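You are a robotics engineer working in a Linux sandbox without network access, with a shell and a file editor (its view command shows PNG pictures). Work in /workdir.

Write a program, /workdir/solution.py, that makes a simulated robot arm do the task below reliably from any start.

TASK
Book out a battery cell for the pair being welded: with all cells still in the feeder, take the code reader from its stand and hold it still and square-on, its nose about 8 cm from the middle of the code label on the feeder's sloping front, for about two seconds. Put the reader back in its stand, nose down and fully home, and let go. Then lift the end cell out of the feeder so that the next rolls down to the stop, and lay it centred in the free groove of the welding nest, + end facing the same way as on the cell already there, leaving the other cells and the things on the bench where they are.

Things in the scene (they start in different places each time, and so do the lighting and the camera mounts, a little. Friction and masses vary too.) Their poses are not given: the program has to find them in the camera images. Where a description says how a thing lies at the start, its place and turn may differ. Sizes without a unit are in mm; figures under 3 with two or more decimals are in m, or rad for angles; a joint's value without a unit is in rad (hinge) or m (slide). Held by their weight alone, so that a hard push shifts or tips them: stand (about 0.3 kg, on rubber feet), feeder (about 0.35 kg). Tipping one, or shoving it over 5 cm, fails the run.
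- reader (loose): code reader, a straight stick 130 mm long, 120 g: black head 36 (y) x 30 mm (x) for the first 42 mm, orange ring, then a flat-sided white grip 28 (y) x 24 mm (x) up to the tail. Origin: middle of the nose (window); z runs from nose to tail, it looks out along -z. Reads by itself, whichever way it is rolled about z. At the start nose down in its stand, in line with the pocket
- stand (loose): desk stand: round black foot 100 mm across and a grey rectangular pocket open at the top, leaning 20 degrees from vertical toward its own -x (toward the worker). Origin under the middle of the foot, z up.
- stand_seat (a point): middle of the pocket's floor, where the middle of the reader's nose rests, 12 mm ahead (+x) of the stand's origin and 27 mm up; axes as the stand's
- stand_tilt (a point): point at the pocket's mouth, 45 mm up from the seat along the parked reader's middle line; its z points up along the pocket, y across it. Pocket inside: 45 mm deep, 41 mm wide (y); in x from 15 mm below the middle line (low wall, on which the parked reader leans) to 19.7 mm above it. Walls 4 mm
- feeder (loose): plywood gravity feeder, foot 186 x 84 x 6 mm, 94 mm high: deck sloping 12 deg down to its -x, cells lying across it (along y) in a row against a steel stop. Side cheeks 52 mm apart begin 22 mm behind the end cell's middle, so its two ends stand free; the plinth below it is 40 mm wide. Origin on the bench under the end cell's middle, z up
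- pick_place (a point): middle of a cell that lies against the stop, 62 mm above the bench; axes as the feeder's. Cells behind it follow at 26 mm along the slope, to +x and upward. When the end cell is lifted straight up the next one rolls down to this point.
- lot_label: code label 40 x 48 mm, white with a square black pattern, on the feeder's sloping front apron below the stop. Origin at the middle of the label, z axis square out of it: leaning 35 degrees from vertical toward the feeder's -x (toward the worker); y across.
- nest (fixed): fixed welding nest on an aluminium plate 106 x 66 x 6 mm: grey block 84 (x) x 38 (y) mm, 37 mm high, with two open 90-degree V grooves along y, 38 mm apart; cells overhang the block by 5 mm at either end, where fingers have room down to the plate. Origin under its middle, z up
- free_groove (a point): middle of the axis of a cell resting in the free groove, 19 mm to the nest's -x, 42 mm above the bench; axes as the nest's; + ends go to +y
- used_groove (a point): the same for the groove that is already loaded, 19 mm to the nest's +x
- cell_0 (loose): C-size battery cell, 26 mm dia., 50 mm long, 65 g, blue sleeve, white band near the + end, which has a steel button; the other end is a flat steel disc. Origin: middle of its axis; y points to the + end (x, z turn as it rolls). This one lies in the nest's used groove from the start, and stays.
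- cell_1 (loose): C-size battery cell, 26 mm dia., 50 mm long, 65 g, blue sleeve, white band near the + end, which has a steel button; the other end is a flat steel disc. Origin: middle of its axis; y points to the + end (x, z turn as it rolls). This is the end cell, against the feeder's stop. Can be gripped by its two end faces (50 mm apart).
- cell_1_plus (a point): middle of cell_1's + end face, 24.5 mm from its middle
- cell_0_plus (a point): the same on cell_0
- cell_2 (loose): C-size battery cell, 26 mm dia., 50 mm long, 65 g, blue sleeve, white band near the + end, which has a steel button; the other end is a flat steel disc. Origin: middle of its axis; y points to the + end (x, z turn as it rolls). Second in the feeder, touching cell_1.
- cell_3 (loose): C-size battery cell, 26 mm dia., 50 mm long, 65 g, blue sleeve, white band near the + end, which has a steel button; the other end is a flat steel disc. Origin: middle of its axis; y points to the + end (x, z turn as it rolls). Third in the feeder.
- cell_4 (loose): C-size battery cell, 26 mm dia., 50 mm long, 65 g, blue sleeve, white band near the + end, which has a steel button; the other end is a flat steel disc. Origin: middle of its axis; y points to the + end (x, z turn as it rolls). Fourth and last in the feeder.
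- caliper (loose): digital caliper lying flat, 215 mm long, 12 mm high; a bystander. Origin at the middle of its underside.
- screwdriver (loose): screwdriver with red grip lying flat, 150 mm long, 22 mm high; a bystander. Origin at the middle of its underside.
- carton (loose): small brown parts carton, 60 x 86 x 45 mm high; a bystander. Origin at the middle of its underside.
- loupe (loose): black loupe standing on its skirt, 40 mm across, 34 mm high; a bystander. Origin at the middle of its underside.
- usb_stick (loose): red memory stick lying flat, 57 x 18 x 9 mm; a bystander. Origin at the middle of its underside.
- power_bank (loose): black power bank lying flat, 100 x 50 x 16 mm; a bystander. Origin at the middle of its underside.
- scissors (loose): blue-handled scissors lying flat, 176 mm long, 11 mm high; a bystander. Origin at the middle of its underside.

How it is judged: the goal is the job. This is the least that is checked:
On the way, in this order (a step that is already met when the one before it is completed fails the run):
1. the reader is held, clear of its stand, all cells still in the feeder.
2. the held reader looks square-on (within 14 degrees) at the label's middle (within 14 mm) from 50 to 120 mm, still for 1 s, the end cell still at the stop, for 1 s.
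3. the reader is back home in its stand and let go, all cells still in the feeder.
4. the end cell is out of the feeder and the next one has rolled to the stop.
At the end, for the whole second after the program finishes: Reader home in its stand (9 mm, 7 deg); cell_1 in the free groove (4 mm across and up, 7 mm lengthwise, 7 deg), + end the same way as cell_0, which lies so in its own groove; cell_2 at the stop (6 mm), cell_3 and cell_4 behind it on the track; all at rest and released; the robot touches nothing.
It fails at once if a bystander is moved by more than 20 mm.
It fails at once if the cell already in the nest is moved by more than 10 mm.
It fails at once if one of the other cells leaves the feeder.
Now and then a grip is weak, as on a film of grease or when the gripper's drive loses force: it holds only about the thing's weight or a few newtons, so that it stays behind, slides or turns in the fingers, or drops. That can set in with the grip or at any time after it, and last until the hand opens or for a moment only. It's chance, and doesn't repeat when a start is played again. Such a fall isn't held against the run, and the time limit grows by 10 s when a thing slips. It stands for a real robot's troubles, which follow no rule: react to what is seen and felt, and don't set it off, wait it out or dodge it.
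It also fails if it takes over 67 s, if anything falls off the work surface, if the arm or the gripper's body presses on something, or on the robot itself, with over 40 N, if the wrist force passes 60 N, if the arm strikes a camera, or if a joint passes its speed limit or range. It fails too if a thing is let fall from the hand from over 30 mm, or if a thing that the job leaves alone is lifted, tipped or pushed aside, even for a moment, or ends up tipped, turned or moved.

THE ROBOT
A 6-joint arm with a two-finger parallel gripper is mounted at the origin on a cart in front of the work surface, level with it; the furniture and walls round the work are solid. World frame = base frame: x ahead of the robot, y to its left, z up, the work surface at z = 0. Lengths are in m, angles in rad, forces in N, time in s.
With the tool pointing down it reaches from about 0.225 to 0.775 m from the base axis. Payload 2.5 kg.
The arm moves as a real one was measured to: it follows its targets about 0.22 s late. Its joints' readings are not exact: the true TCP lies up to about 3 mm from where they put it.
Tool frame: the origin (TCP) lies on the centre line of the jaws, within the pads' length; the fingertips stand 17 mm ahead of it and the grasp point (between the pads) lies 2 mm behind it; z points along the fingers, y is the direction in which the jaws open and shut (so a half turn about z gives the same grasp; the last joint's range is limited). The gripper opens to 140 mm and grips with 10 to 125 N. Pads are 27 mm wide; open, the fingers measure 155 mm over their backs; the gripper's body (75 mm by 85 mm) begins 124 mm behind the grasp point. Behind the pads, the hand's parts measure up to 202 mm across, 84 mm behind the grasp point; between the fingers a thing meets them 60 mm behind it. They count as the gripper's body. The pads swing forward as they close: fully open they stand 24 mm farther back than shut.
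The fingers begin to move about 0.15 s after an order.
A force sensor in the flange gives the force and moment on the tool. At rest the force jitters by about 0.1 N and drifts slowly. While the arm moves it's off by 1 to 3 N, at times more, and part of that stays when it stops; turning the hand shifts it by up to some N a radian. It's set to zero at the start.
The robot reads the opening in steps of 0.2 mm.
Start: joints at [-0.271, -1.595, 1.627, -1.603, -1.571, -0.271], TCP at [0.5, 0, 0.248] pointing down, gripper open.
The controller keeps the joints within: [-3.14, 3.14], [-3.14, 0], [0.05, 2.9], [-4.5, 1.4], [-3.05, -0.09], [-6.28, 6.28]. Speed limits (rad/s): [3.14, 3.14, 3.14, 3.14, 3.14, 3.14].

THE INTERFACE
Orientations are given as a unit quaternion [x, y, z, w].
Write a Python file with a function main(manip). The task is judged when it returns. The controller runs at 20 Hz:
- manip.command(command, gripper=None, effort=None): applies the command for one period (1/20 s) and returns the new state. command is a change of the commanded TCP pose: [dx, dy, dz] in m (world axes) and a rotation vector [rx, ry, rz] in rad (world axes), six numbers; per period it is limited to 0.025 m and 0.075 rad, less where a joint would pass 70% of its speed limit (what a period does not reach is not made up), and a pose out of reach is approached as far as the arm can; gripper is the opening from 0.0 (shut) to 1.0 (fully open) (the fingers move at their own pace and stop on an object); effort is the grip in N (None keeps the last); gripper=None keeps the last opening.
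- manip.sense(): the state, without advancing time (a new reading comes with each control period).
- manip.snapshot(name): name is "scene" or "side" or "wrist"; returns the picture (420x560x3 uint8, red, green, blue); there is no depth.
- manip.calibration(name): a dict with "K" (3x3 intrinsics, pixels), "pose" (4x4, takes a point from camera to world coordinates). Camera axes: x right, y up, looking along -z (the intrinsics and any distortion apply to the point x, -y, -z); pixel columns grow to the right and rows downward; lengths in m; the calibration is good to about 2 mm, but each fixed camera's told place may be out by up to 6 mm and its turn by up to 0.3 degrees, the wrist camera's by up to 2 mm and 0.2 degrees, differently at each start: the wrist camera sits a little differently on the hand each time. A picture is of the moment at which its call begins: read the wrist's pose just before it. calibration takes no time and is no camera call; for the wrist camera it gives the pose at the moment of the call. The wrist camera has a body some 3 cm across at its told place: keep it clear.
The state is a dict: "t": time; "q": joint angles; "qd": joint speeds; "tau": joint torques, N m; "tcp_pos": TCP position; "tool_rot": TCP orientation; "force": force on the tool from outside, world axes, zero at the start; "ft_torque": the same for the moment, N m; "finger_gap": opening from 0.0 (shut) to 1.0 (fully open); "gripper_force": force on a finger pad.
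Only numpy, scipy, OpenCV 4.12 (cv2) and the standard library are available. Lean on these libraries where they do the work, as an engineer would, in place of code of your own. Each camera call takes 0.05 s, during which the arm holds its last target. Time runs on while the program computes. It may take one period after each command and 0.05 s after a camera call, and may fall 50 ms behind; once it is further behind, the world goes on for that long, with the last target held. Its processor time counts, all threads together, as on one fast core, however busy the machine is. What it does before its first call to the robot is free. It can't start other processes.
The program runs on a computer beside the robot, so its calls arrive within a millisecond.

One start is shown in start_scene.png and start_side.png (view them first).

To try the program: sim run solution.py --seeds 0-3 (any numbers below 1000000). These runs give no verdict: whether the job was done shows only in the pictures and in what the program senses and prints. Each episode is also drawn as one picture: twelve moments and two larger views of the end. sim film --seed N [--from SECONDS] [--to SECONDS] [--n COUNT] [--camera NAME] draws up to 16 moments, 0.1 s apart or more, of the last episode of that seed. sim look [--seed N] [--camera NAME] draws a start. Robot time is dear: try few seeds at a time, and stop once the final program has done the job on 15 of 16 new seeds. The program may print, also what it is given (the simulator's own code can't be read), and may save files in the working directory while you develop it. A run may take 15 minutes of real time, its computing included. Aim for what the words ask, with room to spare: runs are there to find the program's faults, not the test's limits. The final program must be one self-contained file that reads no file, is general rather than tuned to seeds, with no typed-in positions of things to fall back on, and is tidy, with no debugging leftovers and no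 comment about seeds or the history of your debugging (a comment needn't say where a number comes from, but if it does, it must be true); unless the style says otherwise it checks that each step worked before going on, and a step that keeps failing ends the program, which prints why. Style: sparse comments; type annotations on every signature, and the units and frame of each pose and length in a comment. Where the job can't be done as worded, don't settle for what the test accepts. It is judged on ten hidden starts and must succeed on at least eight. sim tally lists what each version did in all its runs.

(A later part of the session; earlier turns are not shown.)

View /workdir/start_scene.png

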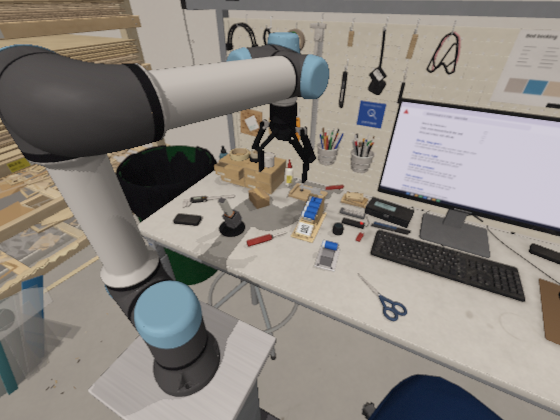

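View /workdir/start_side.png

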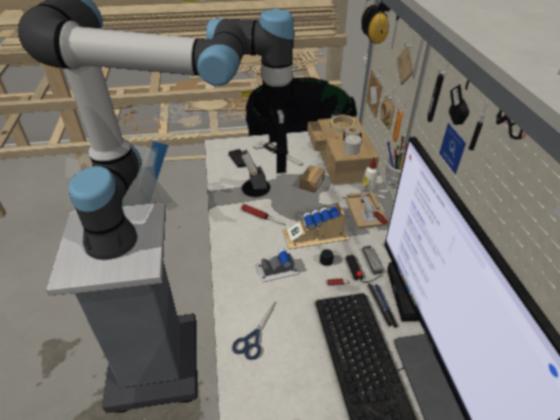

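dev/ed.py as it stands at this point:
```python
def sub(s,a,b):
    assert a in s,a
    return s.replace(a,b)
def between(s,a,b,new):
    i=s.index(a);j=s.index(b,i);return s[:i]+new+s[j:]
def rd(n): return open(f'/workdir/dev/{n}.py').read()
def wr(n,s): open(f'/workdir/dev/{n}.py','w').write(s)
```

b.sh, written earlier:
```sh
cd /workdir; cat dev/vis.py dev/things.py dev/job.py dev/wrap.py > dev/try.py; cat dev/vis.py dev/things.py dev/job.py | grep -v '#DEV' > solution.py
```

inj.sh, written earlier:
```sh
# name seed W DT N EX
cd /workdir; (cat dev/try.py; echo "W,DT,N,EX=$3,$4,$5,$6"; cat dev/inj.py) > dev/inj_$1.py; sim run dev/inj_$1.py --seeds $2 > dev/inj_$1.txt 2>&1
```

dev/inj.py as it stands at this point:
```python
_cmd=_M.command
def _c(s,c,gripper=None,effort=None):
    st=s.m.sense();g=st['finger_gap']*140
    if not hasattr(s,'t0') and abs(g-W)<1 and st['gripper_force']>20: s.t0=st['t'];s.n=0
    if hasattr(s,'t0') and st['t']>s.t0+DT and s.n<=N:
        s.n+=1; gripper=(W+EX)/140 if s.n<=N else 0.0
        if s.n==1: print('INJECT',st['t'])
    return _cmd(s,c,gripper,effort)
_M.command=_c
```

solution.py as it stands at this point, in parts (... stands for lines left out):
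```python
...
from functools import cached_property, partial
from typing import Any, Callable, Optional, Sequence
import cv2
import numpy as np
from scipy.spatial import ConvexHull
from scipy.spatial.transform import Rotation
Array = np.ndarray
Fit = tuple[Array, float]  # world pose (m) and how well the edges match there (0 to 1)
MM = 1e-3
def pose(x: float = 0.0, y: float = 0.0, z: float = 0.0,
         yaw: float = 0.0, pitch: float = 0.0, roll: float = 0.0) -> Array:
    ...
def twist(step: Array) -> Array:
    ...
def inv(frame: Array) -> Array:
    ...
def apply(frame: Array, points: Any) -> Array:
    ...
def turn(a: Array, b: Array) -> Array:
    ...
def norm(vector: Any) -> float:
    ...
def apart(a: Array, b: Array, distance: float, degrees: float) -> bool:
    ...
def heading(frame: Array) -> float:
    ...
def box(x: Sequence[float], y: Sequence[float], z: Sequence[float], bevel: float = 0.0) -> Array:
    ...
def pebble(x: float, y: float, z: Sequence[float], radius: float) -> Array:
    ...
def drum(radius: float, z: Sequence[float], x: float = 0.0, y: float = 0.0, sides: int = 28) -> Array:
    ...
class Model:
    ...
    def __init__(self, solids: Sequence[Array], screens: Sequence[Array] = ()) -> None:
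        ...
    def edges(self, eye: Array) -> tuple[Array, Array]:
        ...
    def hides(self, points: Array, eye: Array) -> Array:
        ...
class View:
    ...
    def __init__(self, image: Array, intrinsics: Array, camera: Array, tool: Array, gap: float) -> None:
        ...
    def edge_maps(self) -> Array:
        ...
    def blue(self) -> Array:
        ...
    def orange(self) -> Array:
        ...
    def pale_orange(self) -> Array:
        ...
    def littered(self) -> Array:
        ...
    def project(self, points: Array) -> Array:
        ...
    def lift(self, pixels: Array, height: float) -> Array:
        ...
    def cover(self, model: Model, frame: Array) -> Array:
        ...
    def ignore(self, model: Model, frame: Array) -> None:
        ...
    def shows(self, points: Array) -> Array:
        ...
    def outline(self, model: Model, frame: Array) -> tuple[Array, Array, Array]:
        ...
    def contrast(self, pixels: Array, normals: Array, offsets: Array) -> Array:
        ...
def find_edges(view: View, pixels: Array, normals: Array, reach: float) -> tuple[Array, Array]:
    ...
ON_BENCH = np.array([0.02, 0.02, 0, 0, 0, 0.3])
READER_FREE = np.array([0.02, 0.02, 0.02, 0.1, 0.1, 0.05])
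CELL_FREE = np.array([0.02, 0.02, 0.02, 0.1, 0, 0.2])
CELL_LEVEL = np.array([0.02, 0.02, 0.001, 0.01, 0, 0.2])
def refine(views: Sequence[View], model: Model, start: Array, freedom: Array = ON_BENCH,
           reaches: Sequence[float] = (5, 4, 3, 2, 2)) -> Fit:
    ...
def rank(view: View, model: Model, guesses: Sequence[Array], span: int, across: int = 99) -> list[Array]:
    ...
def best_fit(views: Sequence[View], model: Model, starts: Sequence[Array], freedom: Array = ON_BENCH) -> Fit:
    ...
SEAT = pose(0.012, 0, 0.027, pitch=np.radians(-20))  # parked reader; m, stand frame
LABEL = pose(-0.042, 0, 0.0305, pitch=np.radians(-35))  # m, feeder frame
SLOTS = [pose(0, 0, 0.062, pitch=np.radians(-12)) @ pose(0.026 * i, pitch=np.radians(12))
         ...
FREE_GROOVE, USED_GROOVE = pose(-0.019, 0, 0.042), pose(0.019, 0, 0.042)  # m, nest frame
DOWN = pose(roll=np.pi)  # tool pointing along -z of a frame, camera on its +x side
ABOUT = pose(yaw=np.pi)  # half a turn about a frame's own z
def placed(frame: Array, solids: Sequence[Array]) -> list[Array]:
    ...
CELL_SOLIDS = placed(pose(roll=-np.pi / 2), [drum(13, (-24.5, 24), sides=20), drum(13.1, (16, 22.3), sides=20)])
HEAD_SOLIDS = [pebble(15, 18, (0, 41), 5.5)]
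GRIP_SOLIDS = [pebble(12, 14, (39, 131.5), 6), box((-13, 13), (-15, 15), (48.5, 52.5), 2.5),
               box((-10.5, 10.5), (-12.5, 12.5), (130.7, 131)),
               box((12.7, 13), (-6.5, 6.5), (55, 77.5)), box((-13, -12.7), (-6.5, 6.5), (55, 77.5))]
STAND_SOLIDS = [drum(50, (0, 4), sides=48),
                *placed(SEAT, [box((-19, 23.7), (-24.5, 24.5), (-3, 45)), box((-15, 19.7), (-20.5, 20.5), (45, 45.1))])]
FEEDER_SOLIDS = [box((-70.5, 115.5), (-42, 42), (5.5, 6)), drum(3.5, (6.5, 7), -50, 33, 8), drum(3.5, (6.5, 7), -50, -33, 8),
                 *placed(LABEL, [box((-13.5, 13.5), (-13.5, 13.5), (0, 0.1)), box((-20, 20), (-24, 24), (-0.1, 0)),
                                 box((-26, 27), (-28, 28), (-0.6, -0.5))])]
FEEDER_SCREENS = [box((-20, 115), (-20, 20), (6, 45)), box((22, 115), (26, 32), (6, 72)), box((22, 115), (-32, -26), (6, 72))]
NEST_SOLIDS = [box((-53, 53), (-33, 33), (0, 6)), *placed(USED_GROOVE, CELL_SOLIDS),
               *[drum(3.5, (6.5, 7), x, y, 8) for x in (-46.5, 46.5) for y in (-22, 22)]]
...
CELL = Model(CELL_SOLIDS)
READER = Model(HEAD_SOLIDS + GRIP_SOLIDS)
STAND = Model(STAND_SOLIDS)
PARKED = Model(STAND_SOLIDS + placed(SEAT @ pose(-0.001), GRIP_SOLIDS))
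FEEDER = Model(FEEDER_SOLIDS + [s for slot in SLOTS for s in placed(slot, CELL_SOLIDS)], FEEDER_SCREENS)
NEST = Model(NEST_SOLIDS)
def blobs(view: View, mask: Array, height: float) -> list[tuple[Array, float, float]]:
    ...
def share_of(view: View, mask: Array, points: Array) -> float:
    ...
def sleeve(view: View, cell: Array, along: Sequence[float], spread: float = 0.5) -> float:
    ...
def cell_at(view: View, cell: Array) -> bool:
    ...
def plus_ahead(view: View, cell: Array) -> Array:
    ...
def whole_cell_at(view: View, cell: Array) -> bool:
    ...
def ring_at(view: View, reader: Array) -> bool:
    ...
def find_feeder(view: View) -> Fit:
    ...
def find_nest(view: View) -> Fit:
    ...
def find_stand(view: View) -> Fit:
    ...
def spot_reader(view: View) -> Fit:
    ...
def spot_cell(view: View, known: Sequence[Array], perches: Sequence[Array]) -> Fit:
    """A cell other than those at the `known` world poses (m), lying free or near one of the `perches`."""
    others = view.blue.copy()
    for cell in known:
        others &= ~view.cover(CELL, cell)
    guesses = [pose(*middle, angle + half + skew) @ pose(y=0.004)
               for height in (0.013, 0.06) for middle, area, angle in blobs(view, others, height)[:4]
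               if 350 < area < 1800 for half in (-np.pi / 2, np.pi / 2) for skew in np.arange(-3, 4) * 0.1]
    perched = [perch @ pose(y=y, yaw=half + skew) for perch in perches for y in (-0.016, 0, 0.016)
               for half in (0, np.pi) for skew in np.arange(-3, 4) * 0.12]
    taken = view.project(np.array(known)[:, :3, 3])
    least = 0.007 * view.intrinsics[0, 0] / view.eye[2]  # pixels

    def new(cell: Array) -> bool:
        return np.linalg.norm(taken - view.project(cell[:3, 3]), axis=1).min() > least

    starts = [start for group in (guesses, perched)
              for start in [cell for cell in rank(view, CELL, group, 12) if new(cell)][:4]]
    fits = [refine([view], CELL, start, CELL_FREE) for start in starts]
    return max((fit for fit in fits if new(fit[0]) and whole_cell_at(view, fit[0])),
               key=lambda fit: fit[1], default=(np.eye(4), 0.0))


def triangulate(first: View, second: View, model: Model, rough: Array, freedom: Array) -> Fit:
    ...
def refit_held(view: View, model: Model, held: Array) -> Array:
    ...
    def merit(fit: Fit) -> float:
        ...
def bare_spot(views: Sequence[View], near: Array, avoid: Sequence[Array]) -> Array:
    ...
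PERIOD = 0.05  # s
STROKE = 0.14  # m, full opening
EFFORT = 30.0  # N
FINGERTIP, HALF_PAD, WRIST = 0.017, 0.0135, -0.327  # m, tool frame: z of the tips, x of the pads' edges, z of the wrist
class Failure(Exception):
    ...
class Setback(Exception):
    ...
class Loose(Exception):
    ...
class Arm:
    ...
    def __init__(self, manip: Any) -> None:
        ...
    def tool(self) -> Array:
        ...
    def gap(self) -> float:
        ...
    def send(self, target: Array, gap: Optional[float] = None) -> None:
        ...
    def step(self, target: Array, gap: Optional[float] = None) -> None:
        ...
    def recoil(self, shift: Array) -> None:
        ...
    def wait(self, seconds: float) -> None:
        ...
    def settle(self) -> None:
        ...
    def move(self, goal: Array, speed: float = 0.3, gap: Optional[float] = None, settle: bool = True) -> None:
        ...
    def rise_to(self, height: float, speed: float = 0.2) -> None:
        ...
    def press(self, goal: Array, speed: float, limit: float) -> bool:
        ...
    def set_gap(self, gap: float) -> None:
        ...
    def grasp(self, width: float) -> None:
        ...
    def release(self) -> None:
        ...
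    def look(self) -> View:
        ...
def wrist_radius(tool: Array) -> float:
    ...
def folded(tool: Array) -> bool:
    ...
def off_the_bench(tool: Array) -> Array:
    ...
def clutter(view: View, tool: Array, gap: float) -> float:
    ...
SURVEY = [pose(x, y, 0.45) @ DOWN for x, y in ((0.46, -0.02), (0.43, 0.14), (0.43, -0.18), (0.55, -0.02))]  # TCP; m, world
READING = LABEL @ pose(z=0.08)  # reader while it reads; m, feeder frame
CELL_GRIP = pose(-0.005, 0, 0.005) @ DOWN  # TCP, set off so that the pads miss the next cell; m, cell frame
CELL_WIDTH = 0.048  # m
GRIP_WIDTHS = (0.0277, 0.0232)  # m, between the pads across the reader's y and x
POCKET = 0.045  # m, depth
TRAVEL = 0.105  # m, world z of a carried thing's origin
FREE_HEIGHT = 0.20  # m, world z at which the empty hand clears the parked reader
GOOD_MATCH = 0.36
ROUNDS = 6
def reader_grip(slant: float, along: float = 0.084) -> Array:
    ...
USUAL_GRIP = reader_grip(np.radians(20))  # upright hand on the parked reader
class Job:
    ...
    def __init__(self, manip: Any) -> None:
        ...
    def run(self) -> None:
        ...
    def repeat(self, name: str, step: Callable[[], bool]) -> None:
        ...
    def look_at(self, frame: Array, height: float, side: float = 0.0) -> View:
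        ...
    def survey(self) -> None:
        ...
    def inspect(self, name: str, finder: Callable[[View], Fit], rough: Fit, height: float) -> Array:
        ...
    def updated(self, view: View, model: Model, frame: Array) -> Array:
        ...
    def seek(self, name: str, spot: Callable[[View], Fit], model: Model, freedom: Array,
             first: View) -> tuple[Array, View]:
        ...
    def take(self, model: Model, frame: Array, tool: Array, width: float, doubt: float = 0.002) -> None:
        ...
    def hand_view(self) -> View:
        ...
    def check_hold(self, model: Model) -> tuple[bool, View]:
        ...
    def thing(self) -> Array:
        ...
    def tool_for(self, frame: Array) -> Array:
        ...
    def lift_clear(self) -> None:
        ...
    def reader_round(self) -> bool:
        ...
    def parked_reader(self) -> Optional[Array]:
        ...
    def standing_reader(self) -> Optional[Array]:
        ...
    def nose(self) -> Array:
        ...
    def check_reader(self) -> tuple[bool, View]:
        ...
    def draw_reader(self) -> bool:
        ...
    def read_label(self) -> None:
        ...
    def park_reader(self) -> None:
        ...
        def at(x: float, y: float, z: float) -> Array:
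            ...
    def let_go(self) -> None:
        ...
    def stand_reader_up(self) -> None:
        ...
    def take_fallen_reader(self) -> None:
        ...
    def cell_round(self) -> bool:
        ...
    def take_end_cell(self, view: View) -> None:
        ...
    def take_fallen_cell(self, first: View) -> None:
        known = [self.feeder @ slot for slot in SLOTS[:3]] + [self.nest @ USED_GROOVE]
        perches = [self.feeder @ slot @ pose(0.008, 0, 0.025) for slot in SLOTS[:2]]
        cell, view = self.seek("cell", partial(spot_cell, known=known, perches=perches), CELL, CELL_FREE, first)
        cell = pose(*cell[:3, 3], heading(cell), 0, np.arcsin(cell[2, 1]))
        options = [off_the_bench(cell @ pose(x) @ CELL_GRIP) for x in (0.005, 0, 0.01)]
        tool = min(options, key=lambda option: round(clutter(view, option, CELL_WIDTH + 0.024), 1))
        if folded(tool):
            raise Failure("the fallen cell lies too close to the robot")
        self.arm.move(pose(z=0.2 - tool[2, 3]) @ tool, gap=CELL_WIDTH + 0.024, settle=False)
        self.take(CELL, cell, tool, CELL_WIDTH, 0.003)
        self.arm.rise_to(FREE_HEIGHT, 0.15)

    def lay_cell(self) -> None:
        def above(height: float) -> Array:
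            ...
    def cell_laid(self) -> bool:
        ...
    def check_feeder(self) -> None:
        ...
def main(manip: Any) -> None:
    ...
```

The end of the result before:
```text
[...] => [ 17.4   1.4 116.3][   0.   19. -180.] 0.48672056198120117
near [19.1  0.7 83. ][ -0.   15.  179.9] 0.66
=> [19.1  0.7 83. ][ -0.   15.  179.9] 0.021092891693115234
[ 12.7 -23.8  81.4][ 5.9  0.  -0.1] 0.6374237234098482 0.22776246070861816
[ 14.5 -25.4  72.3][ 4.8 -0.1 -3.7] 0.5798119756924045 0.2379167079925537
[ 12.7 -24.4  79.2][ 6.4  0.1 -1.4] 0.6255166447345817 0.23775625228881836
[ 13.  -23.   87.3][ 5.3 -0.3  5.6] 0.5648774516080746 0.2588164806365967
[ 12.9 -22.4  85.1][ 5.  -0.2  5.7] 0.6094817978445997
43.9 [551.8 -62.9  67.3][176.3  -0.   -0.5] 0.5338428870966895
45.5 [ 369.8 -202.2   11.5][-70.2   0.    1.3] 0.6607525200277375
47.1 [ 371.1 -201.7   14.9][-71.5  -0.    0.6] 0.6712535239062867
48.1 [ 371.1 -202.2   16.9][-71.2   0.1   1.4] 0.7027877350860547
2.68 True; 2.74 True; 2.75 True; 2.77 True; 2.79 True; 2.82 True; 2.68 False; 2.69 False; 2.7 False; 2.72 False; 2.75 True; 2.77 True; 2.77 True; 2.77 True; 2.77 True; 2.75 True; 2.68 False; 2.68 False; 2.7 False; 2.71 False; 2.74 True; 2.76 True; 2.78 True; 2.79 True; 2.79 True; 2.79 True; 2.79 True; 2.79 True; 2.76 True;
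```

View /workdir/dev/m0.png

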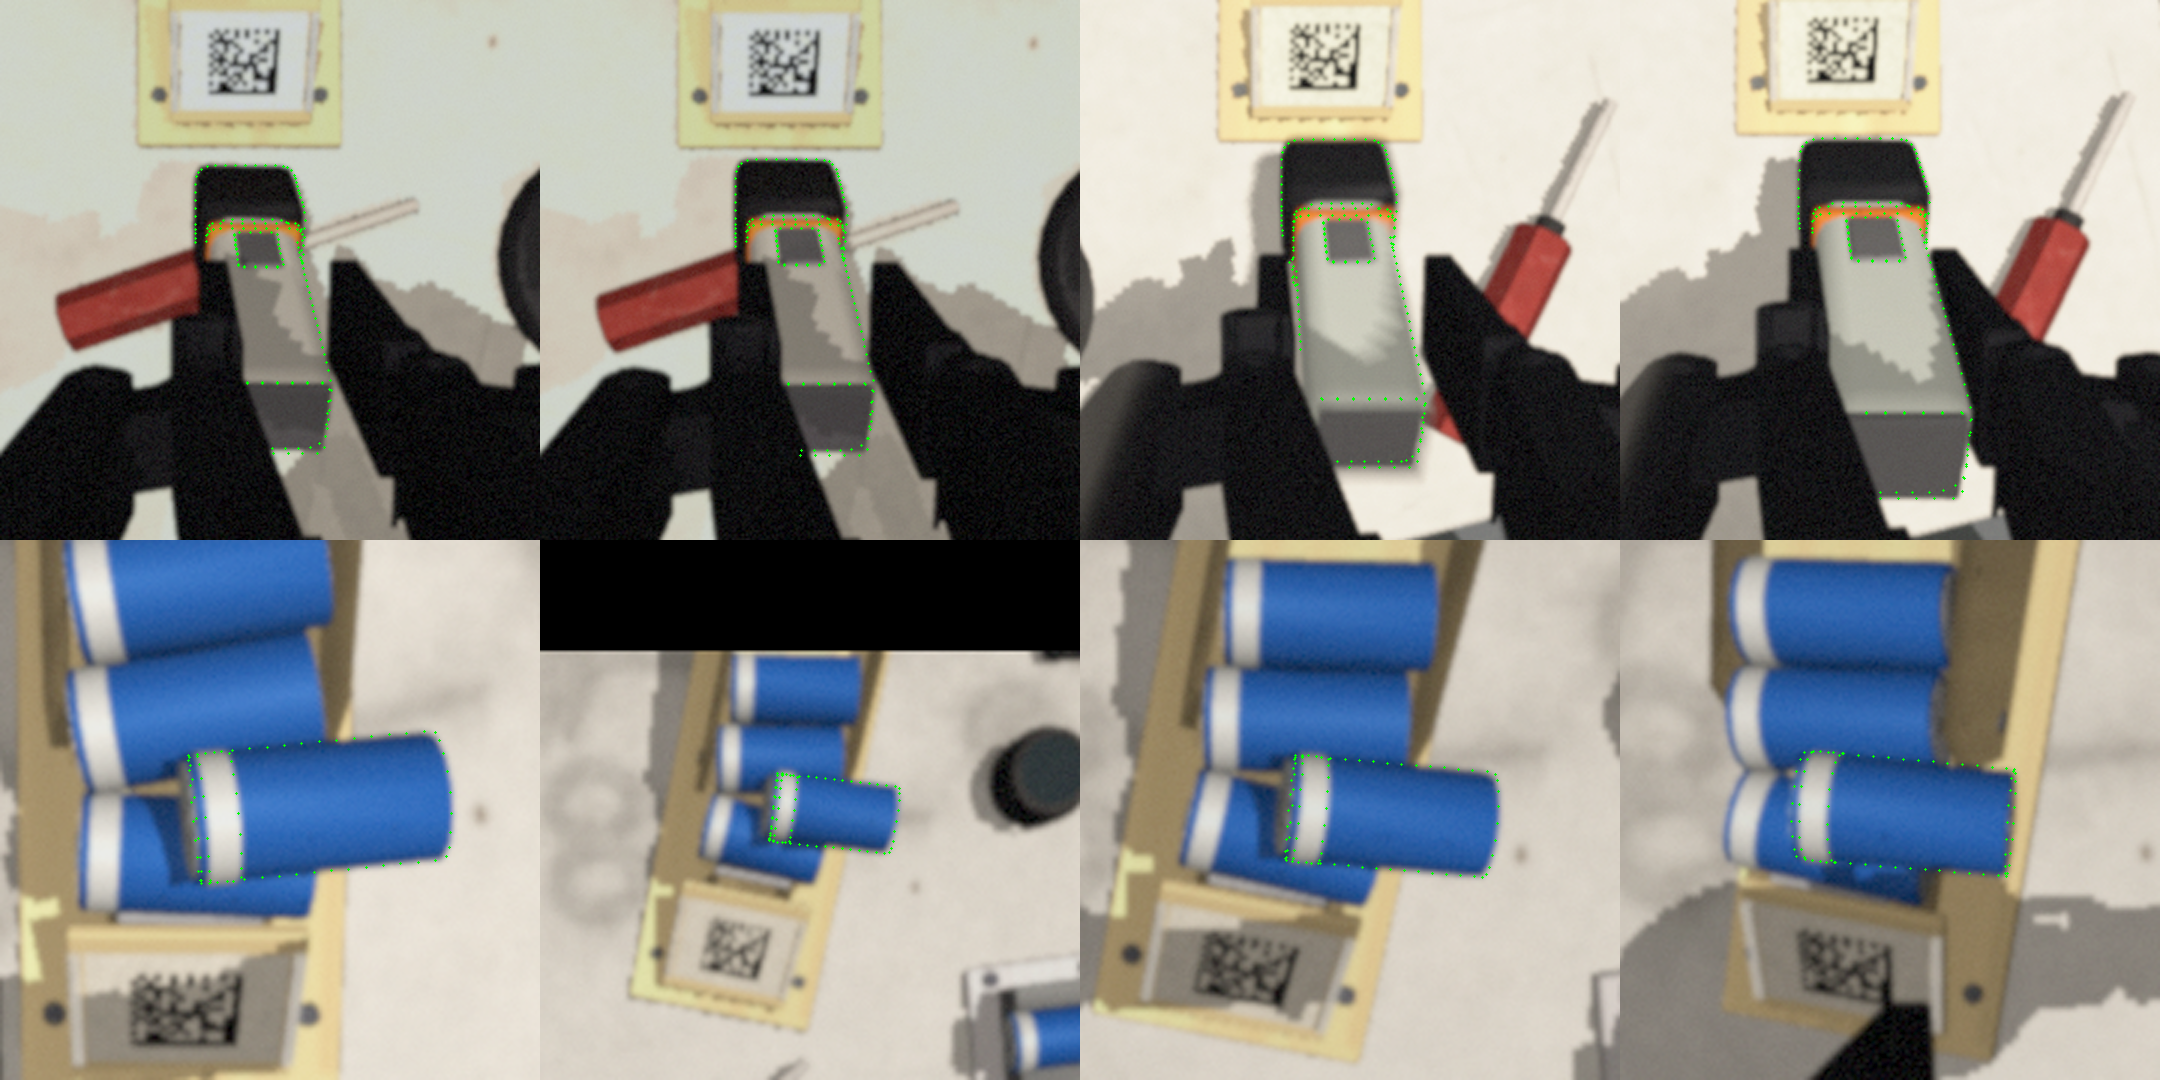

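```bash
cd /workdir/dev; python3 - <<'E'
from ed import *
t=rd('things')
t=sub(t,"taken = view.project(np.array(known)[:, :3, 3])","taken = view.project(np.vstack([apply(cell, np.outer(np.linspace(-0.02, 0.02, 9), [0, 1, 0])) for cell in known]))")
wr('things',t)
j=rd('job')
j=sub(j,"cell @ pose(x) @ CELL_GRIP","cell @ pose(x, 0, 0.003) @ CELL_GRIP")
wr('job',j)
i=rd('inj');i=sub(i,'else 0.0','else (W-8)/140');i=sub(i,"st['gripper_force']>20: s.t0=st['t'];s.n=0","st['gripper_force']>20: s.t0=st['t'];s.n=0\n    if hasattr(s,'t0') and s.n==0 and g>W+5: del s.t0");wr('inj',i)
E
sh b.sh; cd ..;  sh dev/inj2.sh L 18 27.5 3.2 0.9 0.04 & sh dev/inj.sh B 19 27.5 4.6 8 6 & sh dev/inj.sh C 22 27.5 3.0 2 1.5 & sh dev/inj.sh E 21 47.6 1.4 8 6 & wait; grep -v -E "survey|updated" -h dev/inj_[LBCE].txt
```

```text
seed 19: ran (54.81 s, 2.06 s of it while the program computed)
  peaks (forces smoothed over 0.04 s; joint_speed as a share of its limit): {'wrist_N': 16.97, 'joint_speed': 0.46}
  printed:
    dev/log/21677_c1fe.pkl
    nest [ 445.  -198.4   -0. ][-11.   0.   0.] 0.44
    feeder [523.2 -42.6   0. ][-13.6   0.    0. ] 0.55
    stand [424.8 127.6   0. ][-6.8  0.   0. ] 0.60
    parked [-0.9 -0.1  0.4][ 0.1 -0.   0.1] 0.58
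    take [28.6  0.4 79.2][  -0.    19.9 -179.9] 0.61 t=9.3 f=29.3
    INJECT 13.65
    near [31.8 -0.7 83.9][   0.    22.9 -180. ] 0.21
    refit [ -3.5  -0.  139.2][  -0.   -10.7 -180. ] 0.24 [ 13.7  -0.1 121. ][   0.     4.9 -179.9] 0.23 [ -7.7  -0.1 137.6][  -0.   -15.4 -179.9] 0.29 [  9.9  -0.6 146.2][ -0.    4.1 180. ] 0.25 [ -2.4  -0.2 121.5][  -0.   -11.4 -179.9] 0.21
    The thing moved in the fingers by 14.0 s.
    The reader is loose in the fingers: standing it on the bench for a fresh grip.
    Setback at 14.9 s: the thing slipped out of the hand
    parked [-0.2 -1.1  0.2][-0.  -0.1  0.5] 0.09
    spot [0. 0. 0.][0. 0. 0.] 0.00
    spot [386.1  13.    7.5][  0.2  85.6 179.7] 0.61
    tri [389.6  13.3  18.6][ -6.   84.7 172.6] 0.61 [389.6  13.2  19.5][ -6.8  84.2 172.1] 0.54
    take [73.9  1.  28.5][-179.4  -80.1  179.5] 0.53 t=25.0 f=29.6
    read [-0.   0.  79.9][180.   0.  -0.] 0.00 t=29.9
    nose [ 1.4 -0.   2.4][0. 0. 0.] 1.00
    parked [ 0.5 -0.4  0.9][ 0.1 -2.7 -0. ] 0.56
    take [5.  0.1 5.1][  0.  -0. 180.] 0.55 t=44.0 f=29.9
    near [ 5.8 -0.1  4. ][  0.  -0. 180.] 0.63
    near [5.2 0.  5. ][  0.  -0. 180.] 0.68
    near [5.2 0.  5.1][  0.  -0. 180.] 0.70
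    laid [-0.2 -0.   0.2][ 0.  0. -0.] 0.00
    final [-0.1  0.4 -0. ][-0.2  0.   0. ] 0.65
    Done: label read, reader home, cell in the nest, next cell at the stop.
seed 19 drawn, picture: /workdir/pics/film_31_19.png
1 run
seed 22: ran (48.59 s, 1.24 s of it while the program computed)
  peaks (forces smoothed over 0.04 s; joint_speed as a share of its limit): {'wrist_N': 11.81, 'joint_speed': 0.35}
  printed:
    dev/log/21677_a5fb.pkl
    nest [508.8 138.3   0. ][7.6 0.  0. ] 0.41
    feeder [575.7 -12.4   0. ][14.5  0.   0. ] 0.56
    stand [ 498.9 -191.7    0. ][10.6  0.   0. ] 0.62
    parked [-1.3 -0.1  0.3][-0.   0.1 -0.2] 0.59
    take [28.8  1.6 79.1][   0.    19.9 -179.9] 0.61 t=9.2 f=29.4
    near [24.5  1.7 81. ][   0.    17.5 -180. ] 0.61
    The thing moved in the fingers by 10.9 s.
    INJECT 11.9833
    near [26.3  1.5 82.4][   0.    19.2 -180. ] 0.21
    refit [ 37.3   1.9 118.3][  0.   25.6 180. ] 0.62 [ 37.5   2.1 120.2][   0.   26. -180.] 0.62 [ 37.4   2.  119.2][  0.   25.9 180. ] 0.62 [ 37.4   2.  119.2][  0.   25.8 180. ] 0.62 [ -4.7   2.  136. ][   0.   -14.1 -180. ] 0.17
    The thing moved in the fingers by 12.6 s.
    nose [ 3.  -0.4  5.9][0. 0. 0.] 1.00
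    parked [ 3.4 -0.3 -0. ][-0.1 -5.1 -0.4] 0.47
    take [28.8  1.7 79. ][ -0.   20.1 179.9] 0.46 t=18.0 f=29.3
    near [22.2  1.9 80.5][ -0.   18.  179.9] 0.67
    The thing moved in the fingers by 21.4 s.
    read [-0.2  0.1 79.9][-0.  0.  0.] 0.00 t=24.2
    nose [ 1.1 -0.   0.6][0. 0. 0.] 1.00
    parked [0.2 0.7 0.4][ 0.  -2.2 -0.4] 0.58
    take [5.3 1.3 5.2][   0.   -0. -180.] 0.55 t=37.9 f=30.0
    near [6.1 1.2 4.2][   0.   -0. -180.] 0.64
    near [5.5 1.3 5.1][   0.   -0. -180.] 0.68
    near [5.4 1.3 5.6][   0.   -0. -180.] 0.68
    laid [-0.2  0.   0.1][ 0.  0. -0.] 0.00
    final [ 0.2  0.3 -0. ][-0.3  0.   0. ] 0.67
    Done: label read, reader home, cell in the nest, next cell at the stop.
seed 22 drawn, picture: /workdir/pics/film_29_22.png
1 run
seed 21: stopped at 67.00 s: out of time (67.0 s, 1.02 s of it while the program computed)
  peaks (forces smoothed over 0.04 s; joint_speed as a share of its limit): {'wrist_N': 13.07, 'joint_speed': 0.45}
  printed:
    dev/log/21677_d36d.pkl
    nest [ 491.8 -183.9   -0. ][7.7 0.  0. ] 0.48
    feeder [590.4 -45.9   0. ][-11.1   0.    0. ] 0.56
    stand [485.3 199.9   0. ][-10.4   0.    0. ] 0.66
    parked [-1.   0.1  0.4][-0.  0.  0.] 0.59
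    take [28.6  1.7 79.1][   0.    19.9 -180. ] 0.57 t=9.7 f=29.7
    read [-1.2  0.  80.7][-0.1  0.  -0.1] 0.00 t=15.6
    nose [1.2 0.  0.3][0. 0. 0.] 1.00
    parked [ 2.  -0.1  0.9][ 0.1 -4.7 -0.1] 0.59
    take [29.1  1.8 78.8][  0.   20.  179.9] 0.58 t=27.9 f=29.3
    nose [1.2 0.  0.3][0. 0. 0.] 1.00
    parked [ 2.  -0.2  0.9][ 0.  -4.7  0.1] 0.58
    take [29.   1.8 78.9][  0.   19.9 179.9] 0.58 t=39.8 f=29.3
    nose [1.2 0.  0.3][0. 0. 0.] 1.00
    parked [ 1.9 -0.3  1. ][ 0.1 -4.8 -0. ] 0.58
    take [29.1  1.8 78.8][  0.   20.  179.9] 0.57 t=51.7 f=29.3
    nose [1.2 0.  0.4][0. 0. 0.] 1.00
    parked [ 2.  -0.3  1.2][ 0.1 -5.3 -0. ] 0.59
    take [29.4  1.8 78.6][  0.   20.  179.9] 0.58 t=63.7 f=29.3
seed 21 drawn, picture: /workdir/pics/film_30_21.png
1 run
seed 18: ran (32.76 s, 2.21 s of it while the program computed)
  peaks (forces smoothed over 0.04 s; joint_speed as a share of its limit): {'wrist_N': 2.53, 'joint_speed': 0.35}
  printed:
    dev/log/21677_5490.pkl
    nest [ 402.7 -260.2    0. ][-16.7   0.    0. ] 0.43
    feeder [526.3  66.7  -0. ][6.6 0.  0. ] 0.54
    stand [403.  239.8   0. ][7.8 0.  0. ] 0.60
    parked [-0.7  0.1  0.5][-0.1 -0.1 -0. ] 0.58
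    take [28.8  1.7 78.9][  -0.    19.9 -179.9] 0.57 t=10.1 f=29.6
    INJECT 13.0417
        13.14 27.64 27.59 29.68
        13.29 27.68 27.74 16.37
        13.44 27.76 27.74 14.52
        13.59 27.8 27.9 12.64
        13.84 27.88 27.9 7.11
        14.09 27.92 27.9 5.21
        14.29 28.0 27.9 3.33
    near [32.3  1.4 80.4][  -0.    22.  -179.9] 0.25
    refit [ 2.7  1.8 90. ][  -0.     7.4 -179.9] 0.54 [ 2.6  1.9 90.9][  -0.     7.6 -179.9] 0.53 [ 2.8  1.6 88.9][  -0.     7.3 -179.9] 0.53 [-25.7   1.6 134. ][  -0.   -13.5 -179.9] 0.47 [ 2.5  1.9 91.4][  -0.     7.6 -179.9] 0.53
    The thing moved in the fingers by 14.5 s.
    The reader is loose in the fingers: standing it on the bench for a fresh grip.
        14.92 28.04 28.05 0.0
        15.07 27.96 28.05 0.0
        15.22 27.92 28.05 0.0
        15.37 27.84 27.9 0.0
        15.52 27.8 27.9 0.0
        15.67 27.72 27.74 0.0
        15.82 27.68 27.74 0.0
        15.97 27.6 27.74 0.0
        16.12 27.56 27.59 0.0
        16.27 27.48 27.59 0.0
        16.42 27.45 27.59 0.0
        16.57 27.37 27.43 0.0
    near [ 2.1  1.7 90. ][  -0.     8.5 -179.9] 0.07
    refit [-39.1   1.   89.3][  -0.   -18.  -179.9] 0.29 [-42.4   1.3 101.8][  -0.   -17.6 -179.9] 0.36 [-37.3   0.8  84.8][  -0.   -17.7 -179.9] 0.34 [-16.7   2.3  80. ][  -0.     4.1 -179.9] 0.21 [-14.8   2.1  77.5][  -0.   -21.3 -179.9] 0.13
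    The thing moved in the fingers by 16.6 s.
        17.1 27.33 27.43 0.0
        17.25 27.25 27.28 0.0
        17.4 27.21 27.28 0.0
        17.55 27.13 27.28 0.0
        17.7 27.09 27.12 0.0
        17.85 27.01 27.12 0.0
        18.0 26.97 26.97 0.0
    near [-33.2   1.2 106.4][  -0.   -13.4 -179.9] 0.16
    refit [ -2.9   1.2 164.5][  -0.   -11.2 -179.9] 0.17 [ -1.8   1.4 156. ][  -0.   -11.4 -179.9] 0.23 [ 26.2   1.1 172.6][  -0.     5.3 -179.9] 0.24 [-22.2   0.8 116. ][  -0.   -17.3 -179.9] 0.11 [ -7.    1.4 135.6][  -0.   -11.7 -179.9] 0.18
    The thing moved in the fingers by 18.1 s.
        18.5 26.89 26.97 0.0
        18.65 26.85 26.97 0.0
        18.8 26.77 26.81 0.0
    near [ 25.9   1.  172.7][  -0.     5.9 -179.9] 0.05
    refit [-63.2   1.2 164.7][  -0.   -16.1 -179.9] 0.31 [-63.7   1.1 158.4][  -0.   -18.3 -179.9] 0.33 [-70.5   1.1 176.1][  -0.   -16.6 -179.9] 0.19 [-61.6   1.1 159. ][  -0.   -16.4 -179.9] 0.32 [-63.2   1.2 168.2][  -0.   -15.2 -179.9] 0.27
    The thing moved in the fingers by 22.1 s.
    stood [321.2  44.2   9.9][ 6.5 21.7  0. ] 0.00 t=22.1
    standing [ 3.2 20.7  0. ][-5.  0.  0.] 0.12
    parked [ 1.1 -0.7  0.4][-0.  -2.5  0.3] 0.11
    spot [0. 0. 0.][0. 0. 0.] 0.00
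    spot [0. 0. 0.][0. 0. 0.] 0.00
    spot [0. 0. 0.][0. 0. 0.] 0.00
    spot [0. 0. 0.][0. 0. 0.] 0.00
    spot [0. 0. 0.][0. 0. 0.] 0.00
    Stopped: could not find the fallen reader within reach.
seed 18 drawn, picture: /workdir/pics/film_28_18.png
1 run
```

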